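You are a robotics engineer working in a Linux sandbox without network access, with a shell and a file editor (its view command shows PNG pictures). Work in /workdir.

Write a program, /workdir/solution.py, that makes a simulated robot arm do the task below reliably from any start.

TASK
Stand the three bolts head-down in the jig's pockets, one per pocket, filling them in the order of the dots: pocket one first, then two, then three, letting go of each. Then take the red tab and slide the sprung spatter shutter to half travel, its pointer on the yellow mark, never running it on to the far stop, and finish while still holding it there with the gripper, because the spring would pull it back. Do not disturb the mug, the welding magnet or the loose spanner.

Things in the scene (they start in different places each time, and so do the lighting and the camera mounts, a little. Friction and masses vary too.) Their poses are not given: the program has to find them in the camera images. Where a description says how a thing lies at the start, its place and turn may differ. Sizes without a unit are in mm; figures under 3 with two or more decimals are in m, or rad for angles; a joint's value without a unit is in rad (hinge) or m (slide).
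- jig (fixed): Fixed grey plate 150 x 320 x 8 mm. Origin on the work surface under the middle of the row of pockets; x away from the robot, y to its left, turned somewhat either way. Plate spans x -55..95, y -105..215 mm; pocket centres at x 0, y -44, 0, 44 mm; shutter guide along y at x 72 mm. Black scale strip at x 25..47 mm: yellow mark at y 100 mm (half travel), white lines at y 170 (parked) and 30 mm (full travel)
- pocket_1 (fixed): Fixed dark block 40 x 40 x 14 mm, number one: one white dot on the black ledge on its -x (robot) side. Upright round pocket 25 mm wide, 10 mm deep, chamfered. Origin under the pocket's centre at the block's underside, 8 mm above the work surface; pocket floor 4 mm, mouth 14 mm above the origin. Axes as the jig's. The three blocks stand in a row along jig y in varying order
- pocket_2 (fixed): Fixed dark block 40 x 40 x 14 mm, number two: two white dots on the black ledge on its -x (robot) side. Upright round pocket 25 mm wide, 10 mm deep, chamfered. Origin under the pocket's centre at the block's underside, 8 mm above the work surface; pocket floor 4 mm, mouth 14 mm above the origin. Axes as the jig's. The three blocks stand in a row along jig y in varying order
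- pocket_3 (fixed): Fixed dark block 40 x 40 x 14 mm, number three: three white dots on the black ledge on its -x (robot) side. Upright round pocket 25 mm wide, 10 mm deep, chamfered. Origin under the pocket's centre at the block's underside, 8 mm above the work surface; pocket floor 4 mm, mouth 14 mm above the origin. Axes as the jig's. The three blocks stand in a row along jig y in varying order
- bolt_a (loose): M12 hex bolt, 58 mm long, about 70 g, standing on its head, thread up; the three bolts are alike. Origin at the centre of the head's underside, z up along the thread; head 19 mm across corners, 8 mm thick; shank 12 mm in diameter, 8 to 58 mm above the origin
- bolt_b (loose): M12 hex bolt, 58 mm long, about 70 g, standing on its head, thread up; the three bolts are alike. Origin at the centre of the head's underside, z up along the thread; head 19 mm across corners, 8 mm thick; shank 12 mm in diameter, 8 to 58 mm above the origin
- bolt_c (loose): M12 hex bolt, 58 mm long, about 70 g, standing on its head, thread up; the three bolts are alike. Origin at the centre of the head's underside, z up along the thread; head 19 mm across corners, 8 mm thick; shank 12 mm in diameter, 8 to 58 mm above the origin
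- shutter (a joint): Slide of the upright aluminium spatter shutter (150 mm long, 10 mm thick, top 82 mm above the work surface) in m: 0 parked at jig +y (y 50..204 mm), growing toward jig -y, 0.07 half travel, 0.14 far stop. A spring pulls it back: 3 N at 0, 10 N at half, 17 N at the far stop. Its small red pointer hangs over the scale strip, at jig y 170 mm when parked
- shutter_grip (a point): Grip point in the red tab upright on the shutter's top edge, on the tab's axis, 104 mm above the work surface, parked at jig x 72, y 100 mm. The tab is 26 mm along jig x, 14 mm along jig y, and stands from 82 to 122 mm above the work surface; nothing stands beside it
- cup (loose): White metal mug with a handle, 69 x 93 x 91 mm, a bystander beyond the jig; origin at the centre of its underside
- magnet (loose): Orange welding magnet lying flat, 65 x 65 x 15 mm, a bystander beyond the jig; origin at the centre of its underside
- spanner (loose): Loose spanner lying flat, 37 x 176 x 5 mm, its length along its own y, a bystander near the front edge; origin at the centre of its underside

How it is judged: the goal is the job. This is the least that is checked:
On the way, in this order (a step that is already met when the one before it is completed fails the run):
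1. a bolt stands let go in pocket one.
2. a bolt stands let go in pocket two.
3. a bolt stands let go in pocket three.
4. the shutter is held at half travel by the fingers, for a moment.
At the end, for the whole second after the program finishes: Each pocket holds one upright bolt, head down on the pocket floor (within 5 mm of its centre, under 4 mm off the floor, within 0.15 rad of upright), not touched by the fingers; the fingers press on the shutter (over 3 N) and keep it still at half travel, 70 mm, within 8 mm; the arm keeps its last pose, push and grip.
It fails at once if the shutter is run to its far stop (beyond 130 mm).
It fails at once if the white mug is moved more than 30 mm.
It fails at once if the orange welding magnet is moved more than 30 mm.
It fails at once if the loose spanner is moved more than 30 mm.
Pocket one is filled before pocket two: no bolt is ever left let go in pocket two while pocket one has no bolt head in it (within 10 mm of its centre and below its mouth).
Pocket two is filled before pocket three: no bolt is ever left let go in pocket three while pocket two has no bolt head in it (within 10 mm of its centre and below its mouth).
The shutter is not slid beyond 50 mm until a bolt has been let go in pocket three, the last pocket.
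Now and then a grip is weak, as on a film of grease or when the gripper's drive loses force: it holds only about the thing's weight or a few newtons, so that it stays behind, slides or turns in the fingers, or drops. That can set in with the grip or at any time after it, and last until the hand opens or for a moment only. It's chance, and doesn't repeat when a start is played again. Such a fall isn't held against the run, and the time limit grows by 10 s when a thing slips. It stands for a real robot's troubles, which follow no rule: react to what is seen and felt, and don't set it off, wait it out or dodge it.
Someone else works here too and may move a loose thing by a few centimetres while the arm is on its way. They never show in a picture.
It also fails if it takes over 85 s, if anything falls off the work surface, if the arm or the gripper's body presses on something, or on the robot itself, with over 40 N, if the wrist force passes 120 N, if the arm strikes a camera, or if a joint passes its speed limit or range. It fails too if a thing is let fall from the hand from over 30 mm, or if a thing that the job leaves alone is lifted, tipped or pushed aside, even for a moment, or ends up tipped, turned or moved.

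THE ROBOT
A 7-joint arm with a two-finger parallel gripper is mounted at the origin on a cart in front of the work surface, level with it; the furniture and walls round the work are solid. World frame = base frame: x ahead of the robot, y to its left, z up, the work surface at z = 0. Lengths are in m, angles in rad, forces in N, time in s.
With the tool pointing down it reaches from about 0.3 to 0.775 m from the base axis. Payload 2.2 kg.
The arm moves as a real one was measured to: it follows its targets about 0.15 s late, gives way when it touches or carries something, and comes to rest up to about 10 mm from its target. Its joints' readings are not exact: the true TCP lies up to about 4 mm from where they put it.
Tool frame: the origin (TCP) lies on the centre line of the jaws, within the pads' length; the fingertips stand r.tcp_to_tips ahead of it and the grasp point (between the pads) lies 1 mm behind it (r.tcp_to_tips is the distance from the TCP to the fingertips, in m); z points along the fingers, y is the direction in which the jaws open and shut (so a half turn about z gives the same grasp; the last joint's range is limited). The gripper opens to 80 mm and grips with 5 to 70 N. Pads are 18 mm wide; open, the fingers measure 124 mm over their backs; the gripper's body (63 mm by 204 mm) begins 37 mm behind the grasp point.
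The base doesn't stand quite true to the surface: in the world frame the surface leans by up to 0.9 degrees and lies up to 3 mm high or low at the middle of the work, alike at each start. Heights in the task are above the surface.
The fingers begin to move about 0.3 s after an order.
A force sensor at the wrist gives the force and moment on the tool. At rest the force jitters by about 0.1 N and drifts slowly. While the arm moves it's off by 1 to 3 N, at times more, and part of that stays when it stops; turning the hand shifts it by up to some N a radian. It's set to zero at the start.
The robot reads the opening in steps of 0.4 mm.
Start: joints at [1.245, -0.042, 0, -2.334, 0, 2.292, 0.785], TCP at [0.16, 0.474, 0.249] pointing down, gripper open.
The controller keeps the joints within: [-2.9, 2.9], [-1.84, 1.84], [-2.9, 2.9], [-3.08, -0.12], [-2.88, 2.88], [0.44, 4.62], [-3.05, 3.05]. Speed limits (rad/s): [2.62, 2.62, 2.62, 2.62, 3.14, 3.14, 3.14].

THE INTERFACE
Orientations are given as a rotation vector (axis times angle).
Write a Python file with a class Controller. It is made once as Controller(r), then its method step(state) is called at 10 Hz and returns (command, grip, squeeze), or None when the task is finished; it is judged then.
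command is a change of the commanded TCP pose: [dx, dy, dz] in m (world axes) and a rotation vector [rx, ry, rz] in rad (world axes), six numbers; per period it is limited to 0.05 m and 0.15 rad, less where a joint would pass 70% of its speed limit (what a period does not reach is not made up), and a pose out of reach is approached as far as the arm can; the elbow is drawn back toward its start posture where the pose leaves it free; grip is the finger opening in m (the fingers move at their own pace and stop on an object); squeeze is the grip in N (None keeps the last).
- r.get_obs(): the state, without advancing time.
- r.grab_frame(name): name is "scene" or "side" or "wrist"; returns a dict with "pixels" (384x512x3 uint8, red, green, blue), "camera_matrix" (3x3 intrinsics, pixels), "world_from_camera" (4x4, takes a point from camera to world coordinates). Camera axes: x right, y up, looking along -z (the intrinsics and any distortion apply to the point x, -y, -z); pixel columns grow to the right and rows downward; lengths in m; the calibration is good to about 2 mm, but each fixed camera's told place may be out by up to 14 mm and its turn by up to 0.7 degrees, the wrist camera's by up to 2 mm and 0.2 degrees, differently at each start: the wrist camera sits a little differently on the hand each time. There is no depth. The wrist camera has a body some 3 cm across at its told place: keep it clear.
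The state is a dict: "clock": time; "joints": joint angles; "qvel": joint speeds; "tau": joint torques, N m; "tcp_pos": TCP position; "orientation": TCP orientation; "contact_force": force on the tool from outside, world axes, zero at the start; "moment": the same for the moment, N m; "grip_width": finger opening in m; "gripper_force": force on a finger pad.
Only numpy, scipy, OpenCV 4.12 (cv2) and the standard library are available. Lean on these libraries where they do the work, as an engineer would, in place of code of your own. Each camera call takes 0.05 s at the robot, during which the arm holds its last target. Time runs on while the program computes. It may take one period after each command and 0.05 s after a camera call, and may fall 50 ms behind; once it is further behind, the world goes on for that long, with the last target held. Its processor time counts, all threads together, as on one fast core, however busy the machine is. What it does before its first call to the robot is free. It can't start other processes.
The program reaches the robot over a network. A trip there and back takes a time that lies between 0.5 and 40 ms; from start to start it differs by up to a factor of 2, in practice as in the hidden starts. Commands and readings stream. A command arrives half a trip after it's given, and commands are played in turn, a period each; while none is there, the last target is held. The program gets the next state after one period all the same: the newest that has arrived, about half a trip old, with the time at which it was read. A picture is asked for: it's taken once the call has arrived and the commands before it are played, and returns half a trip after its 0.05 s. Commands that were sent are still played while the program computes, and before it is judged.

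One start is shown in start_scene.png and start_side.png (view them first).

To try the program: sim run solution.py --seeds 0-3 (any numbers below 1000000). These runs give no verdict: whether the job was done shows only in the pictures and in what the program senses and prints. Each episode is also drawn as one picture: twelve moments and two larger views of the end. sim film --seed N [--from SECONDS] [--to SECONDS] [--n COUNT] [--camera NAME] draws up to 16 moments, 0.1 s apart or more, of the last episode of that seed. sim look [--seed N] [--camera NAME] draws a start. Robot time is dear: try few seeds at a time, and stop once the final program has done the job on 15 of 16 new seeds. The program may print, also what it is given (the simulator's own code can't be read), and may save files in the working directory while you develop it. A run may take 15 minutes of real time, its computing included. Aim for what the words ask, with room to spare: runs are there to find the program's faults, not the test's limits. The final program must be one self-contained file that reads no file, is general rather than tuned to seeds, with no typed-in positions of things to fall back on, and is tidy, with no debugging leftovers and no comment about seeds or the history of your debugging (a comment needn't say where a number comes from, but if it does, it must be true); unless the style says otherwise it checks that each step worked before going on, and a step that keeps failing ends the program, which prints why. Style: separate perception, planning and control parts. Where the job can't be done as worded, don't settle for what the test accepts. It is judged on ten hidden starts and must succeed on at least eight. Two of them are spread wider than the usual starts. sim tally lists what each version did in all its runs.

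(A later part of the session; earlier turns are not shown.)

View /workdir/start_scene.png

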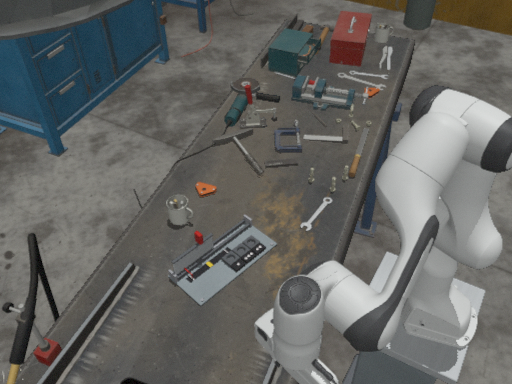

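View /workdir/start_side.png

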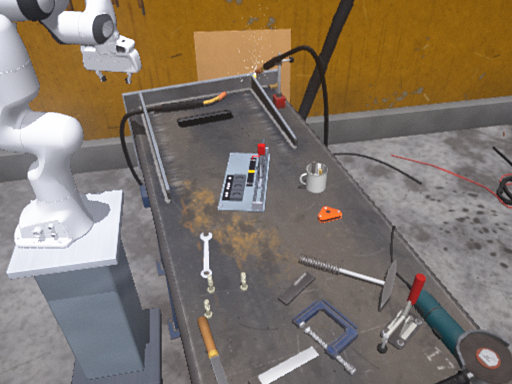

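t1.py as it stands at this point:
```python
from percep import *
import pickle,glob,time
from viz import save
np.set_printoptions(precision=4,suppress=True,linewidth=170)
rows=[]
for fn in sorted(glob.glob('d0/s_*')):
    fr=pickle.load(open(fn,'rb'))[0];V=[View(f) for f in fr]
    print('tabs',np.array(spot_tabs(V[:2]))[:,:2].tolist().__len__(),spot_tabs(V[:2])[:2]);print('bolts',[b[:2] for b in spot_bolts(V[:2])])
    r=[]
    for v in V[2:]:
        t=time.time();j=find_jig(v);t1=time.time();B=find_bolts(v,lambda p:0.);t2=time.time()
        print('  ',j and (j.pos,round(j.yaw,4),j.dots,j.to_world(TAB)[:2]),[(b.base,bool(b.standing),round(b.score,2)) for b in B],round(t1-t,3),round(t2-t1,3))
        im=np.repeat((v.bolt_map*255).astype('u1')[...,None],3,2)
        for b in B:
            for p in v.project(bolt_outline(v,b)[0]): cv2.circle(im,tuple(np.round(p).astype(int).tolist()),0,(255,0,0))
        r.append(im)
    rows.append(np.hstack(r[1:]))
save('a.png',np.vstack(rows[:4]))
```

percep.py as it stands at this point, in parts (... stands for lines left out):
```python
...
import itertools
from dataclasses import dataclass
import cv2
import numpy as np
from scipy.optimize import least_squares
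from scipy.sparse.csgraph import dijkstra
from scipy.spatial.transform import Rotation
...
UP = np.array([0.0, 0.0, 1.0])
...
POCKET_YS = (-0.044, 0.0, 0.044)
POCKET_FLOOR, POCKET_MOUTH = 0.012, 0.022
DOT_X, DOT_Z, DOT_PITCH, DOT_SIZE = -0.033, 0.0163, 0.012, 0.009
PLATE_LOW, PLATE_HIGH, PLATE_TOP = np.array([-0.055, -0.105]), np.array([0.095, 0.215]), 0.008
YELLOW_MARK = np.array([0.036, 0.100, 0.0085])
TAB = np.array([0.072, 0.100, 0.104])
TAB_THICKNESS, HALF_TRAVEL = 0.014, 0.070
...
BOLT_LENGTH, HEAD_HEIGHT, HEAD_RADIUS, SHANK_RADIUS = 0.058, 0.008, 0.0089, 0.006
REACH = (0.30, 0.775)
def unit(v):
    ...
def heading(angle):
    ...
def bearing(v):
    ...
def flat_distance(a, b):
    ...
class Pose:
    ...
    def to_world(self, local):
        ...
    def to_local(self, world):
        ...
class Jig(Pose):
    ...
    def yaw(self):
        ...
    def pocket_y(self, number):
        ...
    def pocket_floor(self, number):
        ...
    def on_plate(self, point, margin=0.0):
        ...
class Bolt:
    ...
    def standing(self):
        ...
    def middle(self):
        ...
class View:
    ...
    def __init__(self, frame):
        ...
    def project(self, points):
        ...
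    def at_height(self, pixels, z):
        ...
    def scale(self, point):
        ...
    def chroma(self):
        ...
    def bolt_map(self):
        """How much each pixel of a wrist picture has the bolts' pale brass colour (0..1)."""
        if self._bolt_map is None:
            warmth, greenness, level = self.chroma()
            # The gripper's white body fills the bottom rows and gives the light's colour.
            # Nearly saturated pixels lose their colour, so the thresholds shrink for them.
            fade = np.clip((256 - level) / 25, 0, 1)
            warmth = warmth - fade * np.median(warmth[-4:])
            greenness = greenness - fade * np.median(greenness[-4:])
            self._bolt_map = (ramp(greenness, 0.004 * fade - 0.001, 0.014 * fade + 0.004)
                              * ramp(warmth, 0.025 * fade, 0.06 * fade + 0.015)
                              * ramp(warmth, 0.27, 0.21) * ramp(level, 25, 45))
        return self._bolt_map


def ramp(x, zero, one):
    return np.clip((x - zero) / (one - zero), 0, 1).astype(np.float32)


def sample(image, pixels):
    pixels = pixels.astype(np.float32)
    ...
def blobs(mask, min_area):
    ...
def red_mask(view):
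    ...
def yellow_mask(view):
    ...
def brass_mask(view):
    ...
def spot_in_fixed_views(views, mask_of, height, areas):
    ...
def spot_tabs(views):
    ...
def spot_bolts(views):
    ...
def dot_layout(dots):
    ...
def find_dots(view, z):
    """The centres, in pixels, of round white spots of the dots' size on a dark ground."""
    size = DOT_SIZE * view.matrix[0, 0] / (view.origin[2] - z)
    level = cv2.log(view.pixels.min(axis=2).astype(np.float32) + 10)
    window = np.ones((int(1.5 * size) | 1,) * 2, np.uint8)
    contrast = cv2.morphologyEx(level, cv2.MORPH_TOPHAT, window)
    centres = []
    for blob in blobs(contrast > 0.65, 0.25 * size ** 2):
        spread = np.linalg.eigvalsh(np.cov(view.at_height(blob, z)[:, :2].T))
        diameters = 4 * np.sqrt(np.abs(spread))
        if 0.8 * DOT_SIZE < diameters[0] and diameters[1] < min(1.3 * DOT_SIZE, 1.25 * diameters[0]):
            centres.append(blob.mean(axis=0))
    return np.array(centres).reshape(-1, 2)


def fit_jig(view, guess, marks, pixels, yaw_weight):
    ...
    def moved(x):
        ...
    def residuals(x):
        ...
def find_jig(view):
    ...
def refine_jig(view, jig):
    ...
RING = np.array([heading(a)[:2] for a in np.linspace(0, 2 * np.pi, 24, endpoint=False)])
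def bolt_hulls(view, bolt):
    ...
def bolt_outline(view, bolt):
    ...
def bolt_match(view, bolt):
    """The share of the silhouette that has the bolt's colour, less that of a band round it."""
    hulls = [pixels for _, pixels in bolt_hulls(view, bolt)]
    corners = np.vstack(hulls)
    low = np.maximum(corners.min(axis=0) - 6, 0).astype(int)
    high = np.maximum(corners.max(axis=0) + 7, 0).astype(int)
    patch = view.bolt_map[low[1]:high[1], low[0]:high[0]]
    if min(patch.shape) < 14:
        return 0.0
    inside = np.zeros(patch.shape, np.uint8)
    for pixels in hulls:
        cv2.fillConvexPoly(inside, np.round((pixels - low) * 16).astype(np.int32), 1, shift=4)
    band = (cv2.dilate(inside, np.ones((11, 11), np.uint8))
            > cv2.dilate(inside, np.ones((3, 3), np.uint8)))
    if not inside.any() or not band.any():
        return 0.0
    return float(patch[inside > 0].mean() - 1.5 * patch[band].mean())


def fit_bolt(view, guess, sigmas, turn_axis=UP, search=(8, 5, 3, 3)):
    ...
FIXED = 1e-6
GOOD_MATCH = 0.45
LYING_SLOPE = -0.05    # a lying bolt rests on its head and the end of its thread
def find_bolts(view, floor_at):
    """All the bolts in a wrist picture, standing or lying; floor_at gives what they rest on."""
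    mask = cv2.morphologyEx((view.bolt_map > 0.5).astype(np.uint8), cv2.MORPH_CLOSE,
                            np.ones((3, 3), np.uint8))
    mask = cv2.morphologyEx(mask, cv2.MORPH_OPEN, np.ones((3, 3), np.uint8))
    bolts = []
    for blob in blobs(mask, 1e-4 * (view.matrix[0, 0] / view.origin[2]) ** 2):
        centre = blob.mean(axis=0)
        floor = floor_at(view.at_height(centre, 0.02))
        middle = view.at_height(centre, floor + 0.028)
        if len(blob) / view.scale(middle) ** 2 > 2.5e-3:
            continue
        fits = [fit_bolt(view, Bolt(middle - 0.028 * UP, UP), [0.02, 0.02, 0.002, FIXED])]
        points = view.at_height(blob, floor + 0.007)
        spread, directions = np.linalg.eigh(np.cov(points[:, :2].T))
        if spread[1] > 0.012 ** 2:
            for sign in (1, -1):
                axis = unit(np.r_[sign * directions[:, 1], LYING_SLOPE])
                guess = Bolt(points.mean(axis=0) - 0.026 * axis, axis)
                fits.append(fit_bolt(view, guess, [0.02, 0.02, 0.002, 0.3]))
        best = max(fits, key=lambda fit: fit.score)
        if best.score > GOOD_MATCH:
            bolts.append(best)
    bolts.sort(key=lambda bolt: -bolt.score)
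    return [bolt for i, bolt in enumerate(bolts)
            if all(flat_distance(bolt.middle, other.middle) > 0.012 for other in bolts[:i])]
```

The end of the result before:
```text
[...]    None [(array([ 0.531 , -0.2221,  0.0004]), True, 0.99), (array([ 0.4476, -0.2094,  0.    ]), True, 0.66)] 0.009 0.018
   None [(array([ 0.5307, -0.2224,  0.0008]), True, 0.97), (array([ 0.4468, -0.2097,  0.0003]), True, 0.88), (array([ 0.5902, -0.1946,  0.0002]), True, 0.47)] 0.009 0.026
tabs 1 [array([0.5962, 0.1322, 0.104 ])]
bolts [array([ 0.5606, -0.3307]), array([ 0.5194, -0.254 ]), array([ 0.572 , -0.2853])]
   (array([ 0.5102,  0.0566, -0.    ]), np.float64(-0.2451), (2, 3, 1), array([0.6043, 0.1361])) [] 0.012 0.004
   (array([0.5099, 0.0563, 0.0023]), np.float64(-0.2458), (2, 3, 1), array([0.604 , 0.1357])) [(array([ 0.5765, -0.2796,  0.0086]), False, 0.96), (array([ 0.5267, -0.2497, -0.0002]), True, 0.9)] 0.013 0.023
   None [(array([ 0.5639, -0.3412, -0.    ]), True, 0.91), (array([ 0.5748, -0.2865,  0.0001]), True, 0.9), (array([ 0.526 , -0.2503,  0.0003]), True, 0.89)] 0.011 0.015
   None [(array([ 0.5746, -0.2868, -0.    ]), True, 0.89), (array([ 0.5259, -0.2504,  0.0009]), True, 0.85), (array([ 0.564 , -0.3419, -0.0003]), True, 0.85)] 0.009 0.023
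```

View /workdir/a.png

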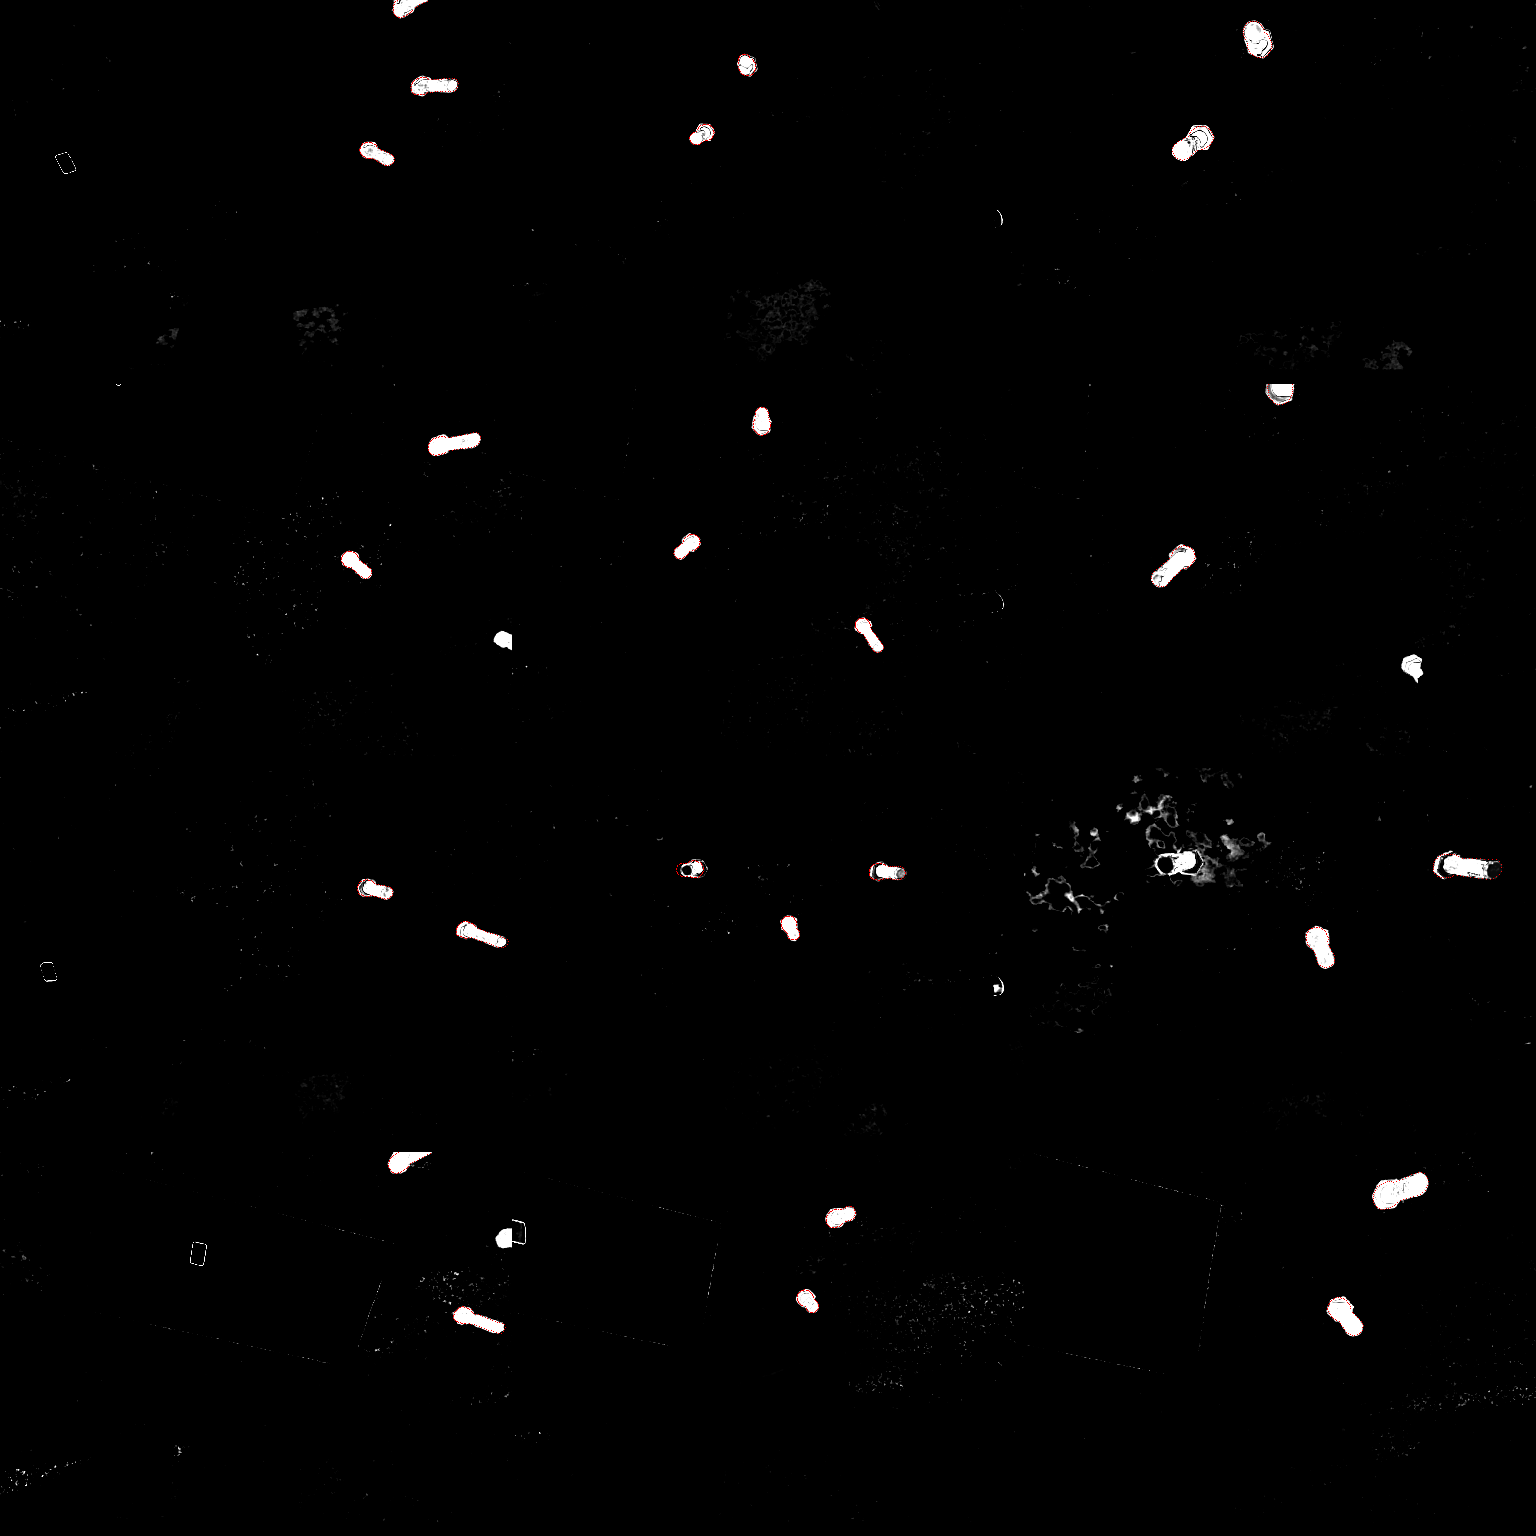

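```bash
cd /workdir; python3 - <<'E'
s=open('perception.txt').read()
a=s.index("            warmth, greenness, level = self.chroma()\n            # The gripper's"); b=s.index("        return self._bolt_map")
s=s[:a]+'''            warmth, greenness, level = self.chroma()
            # The gripper's white body fills the bottom rows and gives the light's colour.
            # Nearly saturated pixels lose their colour, so the thresholds shrink for them.
            fade = ramp(level, 256, 231)
            warmth = warmth - fade * np.median(warmth[-4:])
            greenness = greenness - fade * np.median(greenness[-4:])
            brass = (ramp(greenness, 0.004 * fade - 0.001, 0.014 * fade + 0.004)
                     * ramp(warmth, 0.025 * fade, 0.06 * fade + 0.015)
                     * ramp(warmth, 0.19 + 0.07 * fade, 0.14 + 0.06 * fade) * ramp(level, 25, 45))
            # Small patches of glare that adjoin brass belong to the bolt.
            solid = cv2.morphologyEx((brass > 0.6).astype(np.uint8), cv2.MORPH_OPEN, square(3))
            near = cv2.dilate(solid, square(7))
            for blob in blobs(self.pixels.min(axis=2) > 238, 4):
                cols, rows = blob.T
                if len(blob) < 2000 and near[rows, cols].sum() > 0.5 * np.sqrt(len(blob)):
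                    brass[rows, cols] = 1
            self._bolt_map = cv2.morphologyEx(brass, cv2.MORPH_CLOSE, square(3))
'''+s[b:]
s=s.replace('''def ramp(x''','''def square(size):
    return np.ones((size, size), np.uint8)


def ramp(x''')
s=s.replace('''    window = np.ones((int(1.5 * size) | 1,) * 2, np.uint8)
    contrast = cv2.morphologyEx(level, cv2.MORPH_TOPHAT, window)''','''    contrast = cv2.morphologyEx(level, cv2.MORPH_TOPHAT, square(int(1.5 * size) | 1))''')
s=s.replace('''(cv2.dilate(inside, np.ones((11, 11), np.uint8))
            > cv2.dilate(inside, np.ones((3, 3), np.uint8)))''','cv2.dilate(inside, square(11)) > cv2.dilate(inside, square(3))')
s=s.replace('''    mask = cv2.morphologyEx((view.bolt_map > 0.5).astype(np.uint8), cv2.MORPH_CLOSE,
                            np.ones((3, 3), np.uint8))
    mask = cv2.morphologyEx(mask, cv2.MORPH_OPEN, np.ones((3, 3), np.uint8))
''','''    mask = cv2.morphologyEx((view.bolt_map > 0.5).astype(np.uint8), cv2.MORPH_OPEN, square(3))
''')
s=s.replace('''        best = max(fits, key=lambda fit: fit.score)
''','''        # Seen at a slant, a standing bolt looks much like a lying one: standing wins a near tie.
        best = max(fits, key=lambda fit: fit.score + 0.08 * fit.standing)
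''')
open('perception.txt','w').write(s)
E
cp perception.txt percep.py; python3 t1.py | grep -v '^[tb]' | sed 's/array//g' | cut -c1-260
cat > rest.txt <<'E'


def find_held_bolt(view, hand, held):
    """Where the bolt now sits in the hand; held is where it sat before, in the hand's frame."""
    guess = Bolt(hand.to_world(held.base), hand.rot.apply(held.axis))
    bolt = fit_bolt(view, guess, [0.003, 0.003, 0.003, 0.02], hand.rot.apply([0.0, 1.0, 0.0]))
    return Bolt(hand.to_local(bolt.base), hand.rot.apply(bolt.axis, inverse=True), bolt.score)


def read_pointer(view, jig):
    """The shutter's travel, from where its red pointer stands against the yellow mark."""
    def nearest(mask, z):
        found = []
        for blob in blobs(mask, 20):
            points = jig.to_local(view.at_height(blob, jig.pos[2] + z))
            points = points[(np.abs(points[:, 0] - YELLOW_MARK[0]) < 0.011)
                            & (np.abs(points[:, 1] - YELLOW_MARK[1]) < 0.085)]
            if len(points) >= 20:
                found.append(points[:, 1])
        return np.concatenate(found) if found else None

    pointer, mark = nearest(red_mask(view), POINTER_Z), nearest(yellow_mask(view), YELLOW_MARK[2])
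    if pointer is None:
        return None
    return HALF_TRAVEL + YELLOW_MARK[1] - np.median(pointer)


# ======================================================================================
# Planning
# ======================================================================================

GRIP_HEIGHT = 0.039        # of the TCP above the underside of a standing bolt's head
CARRY_HEIGHT = 0.020       # of the head above the surface: a bolt that slips has not far to fall
HOVER_HEIGHT = 0.095       # of the TCP: the fingertips clear the bolts, the body clears the tab
SURVEY_HEIGHT = 0.24
LANE_X = -0.075            # bolts travel along the jig's front at this jig x
CAMERA_AHEAD = 0.066       # of the TCP, along the tool's x
PICK_OPENING, RELEASE_OPENING, TAB_OPENING = 0.040, 0.023, 0.045


def pointing_down(yaw):
    return Rotation.from_rotvec(yaw * UP) * Rotation.from_rotvec([np.pi, 0.0, 0.0])


def within_reach(point, margin=0.02):
    radius = np.hypot(*point[:2])
    scale = np.clip(radius, REACH[0] + margin, REACH[1] - margin) / radius
    return point * [scale, scale, 1.0]


def viewpoint(target, height, yaw):
    """A pose from which the wrist camera has the target near the middle of its picture."""
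    pos = np.r_[target[:2], height] + (0.22 * (height + 0.084) - CAMERA_AHEAD) * heading(yaw)
    return Pose(within_reach(pos, 0.06), pointing_down(yaw))


def floor_height(jig, point):
    """The height of what a bolt at this place would rest on."""
    x, y, _ = jig.to_local(point)
    if abs(y) < 0.064 and abs(x) < 0.020:
        in_pocket = min(np.hypot(x, y - pocket) for pocket in POCKET_YS) < 0.008
        return jig.pos[2] + (POCKET_FLOOR if in_pocket else POCKET_MOUTH)
    if abs(y) < 0.064 and -0.046 < x < 0:
        return jig.pos[2] + DOT_Z
    return jig.pos[2] + PLATE_TOP if jig.on_plate(point) else 0.0


def obstacle_points(jig, bolts):
    """Points on the tops of the jig's parts and along the given bolts."""
    def slab(xs, ys, z):
        return [(x, y, z) for x in np.arange(*xs, 0.008) for y in np.arange(*ys, 0.008)]

    parts = (slab((-0.055, 0.096), (-0.105, 0.216), PLATE_TOP)
             + slab((-0.020, 0.021), (-0.064, 0.065), POCKET_MOUTH)
             + slab((0.056, 0.089), (-0.105, 0.216), 0.025)    # guide
             + slab((0.056, 0.089), (-0.105, -0.096), 0.045)   # end stop
             + slab((0.068, 0.077), (0.050, 0.205), 0.082)     # shutter
             + slab((0.060, 0.085), (0.096, 0.105), 0.122))    # tab
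    points = [jig.to_world(parts)]
    for bolt in bolts:
        spine = bolt.base + np.linspace(0, BOLT_LENGTH, 8)[:, None] * bolt.axis
        points += [spine + SHANK_RADIUS * heading(a) for a in np.arange(6) * np.pi / 3]
    return np.vstack(points)


def hand_clearance(pose, opening, obstacles):
    """The least distance from the fingers, the gripper's body and the camera to the obstacles."""
    finger = opening / 2 + 0.011
    boxes = (((0, finger, -0.015), (0.010, 0.011, 0.023)),
             ((0, -finger, -0.015), (0.010, 0.011, 0.023)),
             ((0, 0, -0.088), (0.032, 0.102, 0.050)),
             ((CAMERA_AHEAD, -0.010, -0.084), (0.020, 0.020, 0.020)))
    local = pose.to_local(obstacles)
    gaps = [np.abs(local - centre) - half for centre, half in boxes]
    return min((np.linalg.norm(np.maximum(gap, 0), axis=1) + np.minimum(gap.max(axis=1), 0)).min()
               for gap in gaps)


def standing_grasp(bolt, jig, others):
    """The grasp of a standing bolt turned least from the jig's axes that leaves room all round."""
    obstacles = obstacle_points(jig, others)

    def grasp(turn):
        return Pose(bolt.base + GRIP_HEIGHT * UP, pointing_down(jig.yaw + turn))

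    def merit(turn):
        return min(hand_clearance(grasp(turn), PICK_OPENING, obstacles), 0.014) - 0.002 * abs(turn)

    return grasp(max(np.radians(np.arange(-90, 91, 15)), key=merit))


def carry_route(start, goal, jig, bolts):
    """The corners of a short way over the surface round the jig and the bolts, and its cost."""
    margin = 0.019
    low, high = PLATE_LOW - margin - 0.001, PLATE_HIGH + margin + 0.001
    nodes = [start, goal] + [jig.to_world([x, y, 0.0]) for x in (low[0], high[0])
                             for y in (low[1], high[1])]
    nodes += [bolt.middle + 0.06 * heading(a) for bolt in bolts for a in np.arange(8) * np.pi / 4]
    nodes = np.array(nodes) * [1, 1, 0]
    shares = np.linspace(0, 1, 40)[:, None, None, None]
    points = (nodes[:, None] * (1 - shares) + nodes[None] * shares).reshape(-1, 3)
    local = jig.to_local(points)[:, :2]
    depth = np.minimum(local - PLATE_LOW, PLATE_HIGH - local).min(axis=1) + margin
    intrusion = np.maximum(depth, 0) + np.maximum(REACH[0] - np.hypot(*points[:, :2].T), 0)
    for bolt in bolts:
        intrusion += np.maximum(0.052 - flat_distance(points, bolt.middle), 0)
    lengths = flat_distance(nodes[:, None], nodes[None])
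    costs = lengths * (1 + 2000 * intrusion.reshape(-1, *lengths.shape).mean(axis=0)) + 0.02
    totals, previous = dijkstra(costs, indices=0, return_predecessors=True)
    route = [1]
    while previous[route[0]] > 0:
        route.insert(0, previous[route[0]])
    return nodes[route], totals[1]


def lane_stop(jig, number):
    return jig.to_world([LANE_X, jig.pocket_y(number), 0.0])


# ======================================================================================
# Control
# ======================================================================================

PERIOD = 0.1
ARM_LAG = 0.145


class Arm:
    """Moves the TCP along smooth paths and trims off the arm's standing error.

    The motion methods are generators that yield one command per period.
    """

    def __init__(self, robot):
        self.robot = robot
        self.state = None
        self.opening, self.squeeze = PICK_OPENING, 40.0
        self.trimming = np.ones(6)    # which of x, y, z and the turns are being trimmed

    def update(self, state):
        first = self.state is None
        self.state = state
        if first:
            self.goal = self.sent = self.pose
            self.trim = np.zeros(6)
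            self.history = [(state["clock"], self.pose)]

    @property
    def pose(self):
        return Pose(np.array(self.state["tcp_pos"]), Rotation.from_rotvec(self.state["orientation"]))

    @property
    def force(self):
        return np.array(self.state["contact_force"])

    @property
    def width(self):
        return self.state["grip_width"]

    @staticmethod
    def difference(a, b):
        return np.r_[a.pos - b.pos, (a.rot * b.rot.inv()).as_rotvec()]

    @staticmethod
    def shifted(pose, change):
        return Pose(pose.pos + change[:3], Rotation.from_rotvec(change[3:]) * pose.rot)

    def look(self, camera="wrist"):
        frame = self.robot.grab_frame(camera)
        self.state = self.robot.get_obs()
        return View(frame)

    def tick(self, goal=None):
        """The command for one period; the trim integrates the error left after the arm's lag."""
        now, here = self.state["clock"], self.pose
        times = [time for time, _ in self.history]
        errors = np.array([self.difference(pose, here) for _, pose in self.history])
        error = np.array([np.interp(now - ARM_LAG, times, column) for column in errors.T])
        sweep = np.ptp(errors, axis=0)
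        pace = np.linalg.norm(sweep[:3]) / 0.04 + np.linalg.norm(sweep[3:]) / 0.15
        self.trim += 0.3 / (1 + pace ** 2) * self.trimming * error
        self.trim = np.clip(self.trim, -TRIM_LIMIT, TRIM_LIMIT)

        goal = goal or self.goal
        start = max(now, times[-1] + 1e-3)
        self.history = self.history[-6:] + [(start, self.goal), (now + PERIOD, goal)]
        self.goal = goal
        command = self.difference(self.shifted(goal, self.trim), self.sent)
        command /= max(1, np.linalg.norm(command[:3]) / 0.049, np.linalg.norm(command[3:]) / 0.149)
        self.sent = self.shifted(self.sent, command)
        return command, self.opening, self.squeeze

    def wait(self, seconds):
        for _ in range(round(seconds / PERIOD)):
            yield self.tick()

    def move(self, *poses, speed=0.35, watch=None):
        """Go through the poses without stopping. Returns False if watch() called a halt."""
        poses = [self.goal, *poses]
        legs = [self.difference(b, a) for a, b in zip(poses, poses[1:])]
        ends = np.cumsum([max(np.linalg.norm(leg[:3]) / speed, np.linalg.norm(leg[3:]) / 1.25, 1e-6)
                          for leg in legs])
        steps = max(int(np.ceil(ends[-1] / PERIOD)), 1)
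        easing = np.hanning(min(steps, 5) + 2)[1:-1]
        progress = np.cumsum(np.convolve(np.ones(steps), easing))
        for time in progress / progress[-1] * ends[-1]:
            leg = min(np.searchsorted(ends, time), len(legs) - 1)
            begin = ends[leg - 1] if leg else 0.0
            yield self.tick(self.shifted(poses[leg], legs[leg] * (time - begin) / (ends[leg] - begin)))
            if watch and watch():
                return False
        return True

    def settle(self, tolerance=0.001, patience=1.5):
        """Wait until the TCP rests at its goal."""
        before = None
        for _ in range(round(patience / PERIOD)):
            yield self.tick()
            error = self.difference(self.goal, self.pose)
            if (before is not None and np.linalg.norm((error - before)[:3]) < max(tolerance, 0.001)
                    and np.linalg.norm(error[:2]) < tolerance and abs(error[2]) < 2 * tolerance
                    and np.linalg.norm(error[3:]) < 15 * tolerance):
                return
            before = error

    def lower_until_touch(self, pose, speed=0.022, threshold=4.5):
        """Lower to the pose, stopping at the first contact and taking the load off again."""
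        resting = self.force[2]

        def touching():
            return self.force[2] - resting > threshold

        self.trimming[2] = 0
        if (yield from self.move(pose, speed=speed, watch=touching)):
            for _ in range(3):
                if not touching():
                    yield self.tick()
        self.trimming[2] = 1
        touched = touching()
        if touched:
            yield self.tick(Pose(np.r_[self.goal.pos[:2], self.pose.pos[2]], self.goal.rot))
        return touched

    def grip(self, opening):
        """Order an opening and wait until the fingers have stopped."""
        self.opening = opening
        yield from self.wait(0.4)
        for _ in range(12):
            before = self.width
            yield self.tick()
            if abs(self.width - before) < 0.0005:
                return


TRIM_LIMIT = np.array([0.02, 0.02, 0.02, 0.06, 0.06, 0.06])
POINTER_Z = 0.014


# ======================================================================================
# Task
# ======================================================================================

class StepFailed(Exception):
    """A step did not do what it should; it may be tried again."""


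class GiveUp(Exception):
    """A step kept failing."""


def raised(pose, height):
    return Pose(pose.pos + height * UP, pose.rot)


class Task:
    def __init__(self, arm):
        self.arm = arm
        self.jig = None
        self.loose = []       # bolts seen outside the pockets
        self.seated = {}      # pocket number -> the bolt seen in it
        self.prospects = []   # places where a loose bolt may be
        self.held = None      # the carried bolt, in the hand's frame

    def say(self, text):
        print(f"{self.arm.state['clock']:5.1f} s  {text}")

    def run(self):
        try:
            yield from self.insist("finding the jig", 3, self.locate_jig)
            for number in (1, 2, 3):
                yield from self.insist(f"filling pocket {number}", 5, self.fill_pocket, number)
            yield from self.insist("sliding the shutter", 3, self.slide_shutter)
            self.say("done: three bolts seated, shutter held at half travel")
        except GiveUp as reason:
            self.say(f"giving up: {reason}")

    def insist(self, name, tries, step, *args):
        for _ in range(tries):
            try:
                return (yield from step(*args))
            except StepFailed as failure:
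                self.say(f"{name}: {failure}")
        raise GiveUp(f"{name} failed {tries} times")

    def travel(self, pose):
        """Go to a pose at or above hover height, rising clear of everything first."""
        here = self.arm.goal
        lift = self.jig.pos[2] + HOVER_HEIGHT - here.pos[2] if self.jig else 0.0
        if lift > 0.01:
            yield from self.arm.move(raised(here, lift), speed=0.15)
        yield from self.arm.move(pose)

    # ---- looking ----

    def locate_jig(self):
        views = [self.arm.look("scene"), self.arm.look("side")]
        self.prospects = self.prospects or spot_bolts(views)
        for tab in spot_tabs(views)[:3]:
            yield from self.travel(viewpoint(tab - [0.05, 0.05, 0.0], SURVEY_HEIGHT, 0.0))
            yield from self.arm.wait(0.3)
            self.jig = find_jig(self.arm.look())
            if self.jig:
                self.say(f"jig at {self.jig.pos.round(3)}, dots {self.jig.dots}")
                return
        raise StepFailed("no row of dots near any red tab")

    def observe(self):
        """Take a wrist picture and bring the list of loose bolts up to date."""
        view = self.arm.look()
        found = [bolt for bolt in find_bolts(view, lambda point: floor_height(self.jig, point))
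                 if all(flat_distance(bolt.base, other.base) > 0.012 for other in self.seated.values())]

        def stale(bolt):
            col, row = view.project(bolt.middle)
            in_plain_view = 30 < col < view.pixels.shape[1] - 30 and 30 < row < 250
            return in_plain_view or any(flat_distance(bolt.middle, new.middle) < 0.04 for new in found)

        self.loose = found + [bolt for bolt in self.loose if not stale(bolt)]
        return found

    def survey(self, place):
        yield from self.travel(viewpoint(place, SURVEY_HEIGHT, self.jig.yaw))
        yield from self.arm.wait(0.2)
        self.observe()

    def take_stock(self):
        """Look until all the bolts that should be loose are known, or the prospects run out."""
        wanted = 3 - len(self.seated)
        if not self.loose and self.prospects:
            yield from self.survey(np.mean(self.prospects[:wanted], axis=0))
        elif len(self.loose) > 1:
            yield from self.survey(np.mean([bolt.middle for bolt in self.loose], axis=0))
        for place in self.prospects[:wanted]:
            if len(self.loose) < wanted and all(flat_distance(place, bolt.middle) > 0.05
                                                for bolt in self.loose):
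                yield from self.survey(place)
        self.prospects = []
        if not self.loose:
            self.prospects = spot_bolts([self.arm.look("scene"), self.arm.look("side")])
            raise StepFailed("no loose bolt in sight")

    def others(self, bolt):
        return [other for other in self.loose if other is not bolt] + list(self.seated.values())

    def look_again_at(self, bolt):
        found = self.observe()
        found = [new for new in found if flat_distance(new.middle, bolt.middle) < 0.08]
        if not found:
            self.prospects = [bolt.middle]
            self.loose = [other for other in self.loose if other is not bolt]
            raise StepFailed("the bolt is no longer where it was seen")
        return min(found, key=lambda new: flat_distance(new.middle, bolt.middle))

    # ---- bolts ----

    def fill_pocket(self, number):
        yield from self.take_stock()
        stop = lane_stop(self.jig, number)
        bolt = min(self.loose, key=lambda bolt: (
            not bolt.standing, carry_route(bolt.base, stop, self.jig, self.others(bolt))[1]))
        yield from self.pick(bolt)
        try:
            yield from self.carry(stop)
            yield from self.insert(number)
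        except StepFailed:
            yield from self.put_down()
            raise
        yield from self.check_pocket(number)

    def pick(self, bolt):
        arm = self.arm
        arm.opening = PICK_OPENING
        for _ in range(4):
            grasp = standing_grasp(bolt, self.jig, self.others(bolt))
            yield from self.travel(raised(grasp, HOVER_HEIGHT - GRIP_HEIGHT))
            yield from arm.settle(0.004, 0.6)
            before, bolt = bolt, self.look_again_at(bolt)
            if flat_distance(before.base, bolt.base) < 0.008:
                break
        else:
            raise StepFailed("the bolt does not stay put")
        if not bolt.standing:
            raise StepFailed("the bolt lies on its side")
        grasp = Pose(bolt.base + GRIP_HEIGHT * UP, grasp.rot)
        yield from arm.move(raised(grasp, 0.035), grasp, speed=0.1)
        yield from arm.settle(0.0012, 1.0)
        seen = fit_bolt(arm.look(), bolt, [0.003, 0.003, 0.003, FIXED])
        if seen.score < GOOD_MATCH or flat_distance(seen.base, arm.pose.pos) > 0.006:
            raise StepFailed("the bolt is not between the fingers")
        self.loose.remove(bolt)
        yield from arm.grip(0.0)
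        view, hand = arm.look(), arm.pose
        self.held = find_held_bolt(view, hand, Bolt(hand.to_local(seen.base), hand.rot.inv().apply(UP)))
        self.floor = seen.base[2]
        if abs(arm.width - 2 * SHANK_RADIUS) > 0.003 or self.held.score < GOOD_MATCH:
            self.prospects = [bolt.middle]
            yield from arm.grip(PICK_OPENING)
            raise StepFailed("the fingers did not close on the thread")

    def held_at(self, point, rot):
        """The hand's pose that puts the held bolt's head at a point."""
        return Pose(point - rot.apply(self.held.base), rot)

    def slipped(self, view):
        now = find_held_bolt(view, self.arm.pose, self.held)
        return (now.score < 0.3 or np.linalg.norm(now.base - self.held.base) > 0.004
                or abs(self.arm.width - 2 * SHANK_RADIUS) > 0.003)

    def carry(self, stop):
        arm, rot = self.arm, pointing_down(self.jig.yaw)
        start = arm.pose.to_world(self.held.base)
        yield from arm.move(raised(arm.goal, CARRY_HEIGHT), speed=0.08)
        yield from arm.wait(0.1)
        if self.slipped(arm.look()):
            raise StepFailed("the bolt stayed behind")
        route, _ = carry_route(start, stop, self.jig, self.others(None))
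        heights = np.linspace(self.floor, self.jig.pos[2], len(route) + 1)[1:] + CARRY_HEIGHT
        poses = [self.held_at(point + z * UP, rot) for point, z in zip(route, heights)]
        ticks = itertools.count(1)
        if not (yield from arm.move(*poses, speed=0.22,
                                    watch=lambda: next(ticks) % 4 == 0 and self.slipped(arm.look()))):
            raise StepFailed("the bolt slipped on the way")

    def insert(self, number):
        arm = self.arm
        above = (POCKET_MOUTH - POCKET_FLOOR + 0.007) * UP
        yield from arm.move(raised(arm.goal, POCKET_MOUTH + 0.007 - CARRY_HEIGHT), speed=0.06)
        yield from arm.settle(0.002, 0.6)
        view = arm.look()
        if self.slipped(view):
            raise StepFailed("the bolt slipped on the way")
        self.held = find_held_bolt(view, arm.pose, self.held)
        self.jig = refine_jig(view, self.jig) or self.jig
        floor, rot = self.jig.pocket_floor(number), pointing_down(self.jig.yaw)
        yield from arm.move(self.held_at(floor + above, rot), speed=0.12)
        yield from arm.move(self.held_at(floor + above - 0.004 * UP, rot), speed=0.02)
        yield from arm.settle(0.0007)
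        if self.slipped(arm.look()):
            raise StepFailed("the bolt slipped over the pocket")
        yield from arm.lower_until_touch(self.held_at(floor - 0.003 * UP, rot))
        miss = arm.pose.to_world(self.held.base) - floor
        self.say(f"inserted {miss.round(4)} {arm.force.round(1)}")
        if miss[2] > 0.005:
            raise StepFailed("the head caught on the pocket's rim")
        yield from arm.grip(RELEASE_OPENING)

    def put_down(self):
        arm = self.arm
        yield from arm.wait(0.2)
        head = arm.pose.to_world(self.held.base)
        self.prospects = [head]
        drop = head[2] - floor_height(self.jig, head)
        yield from arm.lower_until_touch(raised(arm.goal, -drop - 0.003), speed=0.03)
        yield from arm.grip(RELEASE_OPENING)

    def check_pocket(self, number):
        arm, floor = self.arm, self.jig.pocket_floor(number)
        yield from arm.move(raised(arm.goal, 0.05), speed=0.12)
        bolt = fit_bolt(arm.look(), Bolt(floor, UP), [0.003, 0.003, 0.003, FIXED])
        self.say(f"check {(bolt.base - floor).round(4)} {bolt.score:.2f}")
        if bolt.score < GOOD_MATCH or flat_distance(bolt.base, floor) > 0.005:
            self.prospects = [floor]
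            raise StepFailed("no bolt stands in the pocket")
        self.seated[number] = Bolt(floor, UP)

    # ---- shutter ----

    def slide_shutter(self):
        arm = self.arm
        arm.opening = TAB_OPENING
        rot = pointing_down(self.jig.yaw + np.pi)
        over = Pose(self.jig.to_world(TAB + 0.05 * UP), rot)
        half_way = Pose(np.r_[arm.goal.pos[:2], over.pos[2]], pointing_down(self.jig.yaw + 0.8))
        yield from arm.move(half_way, over)
        yield from arm.settle(0.002, 0.8)
        view = arm.look()
        self.jig = refine_jig(view, self.jig) or self.jig
        self.say(f"pointer {read_pointer(view, self.jig)}")
        grasp = Pose(self.jig.to_world(TAB), rot)
        yield from arm.move(grasp, speed=0.1)
        yield from arm.settle(0.0012, 1.0)
        arm.squeeze = 60.0
        yield from arm.grip(0.0)
        self.say(f"pointer {read_pointer(arm.look(), self.jig)} {arm.width}")
        yield from arm.move(Pose(self.jig.to_world(TAB - [0, HALF_TRAVEL, 0]), rot), speed=0.06)
        yield from arm.settle()
        self.say(f"pointer {read_pointer(arm.look(), self.jig)} {arm.width} {arm.force.round(1)}")
        yield from arm.wait(1.0)


class Controller:
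    def __init__(self, r):
        self.arm = Arm(r)
        self.commands = Task(self.arm).run()

    def step(self, state):
        self.arm.update(state)
        return next(self.commands, None)
E
cat perception.txt rest.txt > solution.py
cat > hook.txt <<'E'


import pickle as _pk, time as _tm
np.set_printoptions(suppress=True)
_LOG = {"fr": [], "st": [], "say": [], "held": []}
_look, _say, _Base, _fh = Arm.look, Task.say, Controller, find_held_bolt
def _l(self, camera="wrist"):
    v = _look(self, camera)
    T = np.eye(4); T[:3, :3] = v.axes * [1, -1, -1]; T[:3, 3] = v.origin
    _LOG["fr"].append(dict(pixels=v.pixels, camera_matrix=v.matrix, world_from_camera=T, st=self.state, name=camera))
    return v
Arm.look = _l
def find_held_bolt(view, hand, held, *a, **k):
    b = _fh(view, hand, held, *a, **k); _LOG["held"].append((len(_LOG["fr"]) - 1, b.base, b.axis, b.score)); return b
def _s(self, t):
    _LOG["say"].append((self.arm.state["clock"], t)); _say(self, t)
Task.say = _s
class Controller(_Base):
    def step(self, state):
        c = super().step(state)
        a = self.arm
        _LOG["st"].append((state, a.goal.pos, a.goal.rot.as_rotvec(), a.trim.copy(), a.opening))
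        if c is None or state["clock"] > 83 and not _LOG.get("n"):
            _LOG.setdefault("n", "d/r_%d.pkl" % _tm.time_ns()); print(_LOG["n"])
            _pk.dump(_LOG, open("/workdir/" + _LOG["n"], "wb"))
        return c
E
cat solution.py hook.txt > dev.py; time sim run dev.py --seeds 0-1
```

```text
   (([0.4892, 0.0698, 0.0025]), np.float64(0.2697), (2, 3, 1), ([0.532 , 0.1854])) [] 0.021 0.019
   (([0.4885, 0.0698, 0.0026]), np.float64(0.2712), (2, 3, 1), ([0.5311, 0.1854])) [(([ 0.6513, -0.1944,  0.0002]), True, 0.94), (([ 0.5742, -0.2241, -0.0002]), True, 0.91), (([ 0.5046, -0.1736, -0.    ]), True, 0.9)] 0.012 0.041
   None [(([ 0.5036, -0.1734,  0.0001]), True, 0.95), (([ 0.5729, -0.2233,  0.0001]), True, 0.93)] 0.013 0.022
   None [(([ 0.5037, -0.1738,  0.0004]), True, 0.96), (([ 0.5728, -0.2238,  0.0002]), True, 0.94)] 0.011 0.021
   None [(([ 0.4755, -0.1538,  0.0003]), True, 0.95)] 0.011 0.023
   None [(([ 0.4746, -0.1541,  0.0003]), True, 0.97), (([ 0.5988, -0.2394, -0.0001]), True, 0.96)] 0.011 0.034
   None [(([ 0.5978, -0.2389,  0.0001]), True, 0.96), (([ 0.4736, -0.155 ,  0.0001]), True, 0.95), (([ 0.3616, -0.3663, -0.0001]), True, 0.93)] 0.01 0.027
   None [(([ 0.4736, -0.1557,  0.0005]), True, 0.95), (([ 0.598 , -0.2395,  0.0004]), True, 0.94)] 0.011 0.03
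   (([0.4171, 0.1047, 0.0022]), np.float64(0.0512), (1, 2, 3), ([0.4838, 0.2083])) [] 0.011 0.015
   (([0.4172, 0.1041, 0.0038]), np.float64(0.0546), (1, 2, 3), ([0.4836, 0.2079])) [(([ 0.5389, -0.1682, -0.0001]), True, 0.91), (([ 0.4882, -0.2905, -0.0003]), True, 0.9)] 0.012 0.025
   None [(([ 0.475 , -0.2691,  0.0002]), True, 0.96), (([ 0.538 , -0.1676, -0.    ]), True, 0.95), (([ 0.5332, -0.3699, -0.    ]), True, 0.9)] 0.01 0.022
   None [(([ 0.4749, -0.2696,  0.0005]), True, 0.95), (([ 0.5331, -0.3707,  0.0003]), True, 0.91), (([ 0.538 , -0.1679,  0.0004]), True, 0.81)] 0.009 0.031
   (([ 0.5029, -0.0691,  0.002 ]), np.float64(-0.2438), (2, 1, 3), ([0.5969, 0.0106])) [] 0.012 0.012
   (([ 0.5025, -0.0691,  0.0021]), np.float64(-0.2415), (2, 1, 3), ([0.5963, 0.0108])) [(([ 0.6477, -0.1903,  0.0002]), True, 0.96), (([ 0.4867, -0.2875, -0.    ]), True, 0.94)] 0.015 0.03
   (([ 0.5021, -0.0699,  0.0031]), np.float64(-0.2421), (2, 1, 3), ([0.5959, 0.0099])) [(([ 0.4866, -0.2878,  0.0001]), True, 0.96), (([ 0.5723, -0.318 ,  0.    ]), True, 0.95)] 0.012 0.017
   None [(([ 0.4863, -0.2879,  0.0004]), True, 0.95), (([ 0.5723, -0.3186, -0.0002]), True, 0.94)] 0.009 0.019
   (([0.5768, 0.1426, 0.003 ]), np.float64(-0.1284), (3, 1, 2), ([0.661 , 0.2325])) [] 0.012 0.011
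   None [(([ 0.591 , -0.194 , -0.0001]), True, 0.93), (([ 0.5308, -0.2214, -0.0003]), True, 0.91), (([ 0.4471, -0.2078, -0.0002]), True, 0.88)] 0.012 0.041
   None [(([ 0.5309, -0.2222,  0.0004]), True, 0.99), (([ 0.5906, -0.1942, -0.    ]), True, 0.93), (([ 0.4468, -0.2095, -0.    ]), True, 0.92)] 0.011 0.021
   None [(([ 0.5307, -0.2224,  0.0008]), True, 0.98), (([ 0.5911, -0.1942,  0.0007]), True, 0.96), (([ 0.4465, -0.2098,  0.0001]), True, 0.95)] 0.01 0.029
   (([ 0.5102,  0.0566, -0.    ]), np.float64(-0.2451), (2, 3, 1), ([0.6043, 0.1361])) [] 0.012 0.013
   (([0.5099, 0.0563, 0.0023]), np.float64(-0.2458), (2, 3, 1), ([0.604 , 0.1357])) [(([ 0.5764, -0.287 ,  0.0003]), True, 0.94), (([ 0.5267, -0.2497, -0.0002]), True, 0.91)] 0.013 0.033
   None [(([ 0.526 , -0.2503,  0.0003]), True, 0.96), (([ 0.5749, -0.2866,  0.    ]), True, 0.95), (([ 0.564 , -0.3413, -0.0001]), True, 0.94)] 0.011 0.025
   None [(([ 0.5259, -0.2505,  0.0008]), True, 0.96), (([ 0.5747, -0.2869, -0.0001]), True, 0.93), (([ 0.564 , -0.3419, -0.0004]), True, 0.93)] 0.01 0.03
seed 0: stopped at 85.00 s: out of time (85.0 s, 0.05 s of it while the program computed)
  peaks (forces smoothed over 0.04 s; joint_speed as a share of its limit): {'wrist_N': 10.71, 'joint_speed': 0.31}
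  printed:
      2.8 s  jig at [0.607 0.005 0.005], dots (3, 1, 2)
     12.4 s  filling pocket 1: the bolt slipped on the way
     22.6 s  filling pocket 1: the bolt slipped on the way
     32.9 s  filling pocket 1: the bolt slipped on the way
     44.9 s  filling pocket 1: the bolt slipped on the way
     58.5 s  inserted [-0.001   0.0001 -0.0011] [ 1.7 -2.5 -0.2]
     60.2 s  check [-0.0001  0.0001  0.0004] 0.94
     69.5 s  filling pocket 2: the bolt slipped on the way
     79.3 s  filling pocket 2: the bolt slipped on the way
    d/r_1799221972470556569.pkl
seed 1: ran (53.65 s)
  peaks (forces smoothed over 0.04 s; joint_speed as a share of its limit): {'wrist_N': 2.23, 'joint_speed': 0.44}
  printed:
      2.3 s  jig at [0.489 0.07  0.003], dots (2, 3, 1)
     11.6 s  filling pocket 1: the bolt slipped on the way
     21.6 s  filling pocket 1: the bolt slipped on the way
     31.7 s  filling pocket 1: the bolt slipped on the way
     41.9 s  filling pocket 1: the bolt slipped on the way
     52.4 s  filling pocket 1: the bolt slipped on the way
     52.4 s  giving up: filling pocket 1 failed 5 times
    d/r_1799221953879080252.pkl
seed 0 drawn, picture: /workdir/pics/film_10_0.png
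seed 1 drawn, picture: /workdir/pics/film_10_1.png
2 run

real	1m4.191s
user	0m0.030s
sys	0m0.004s
```

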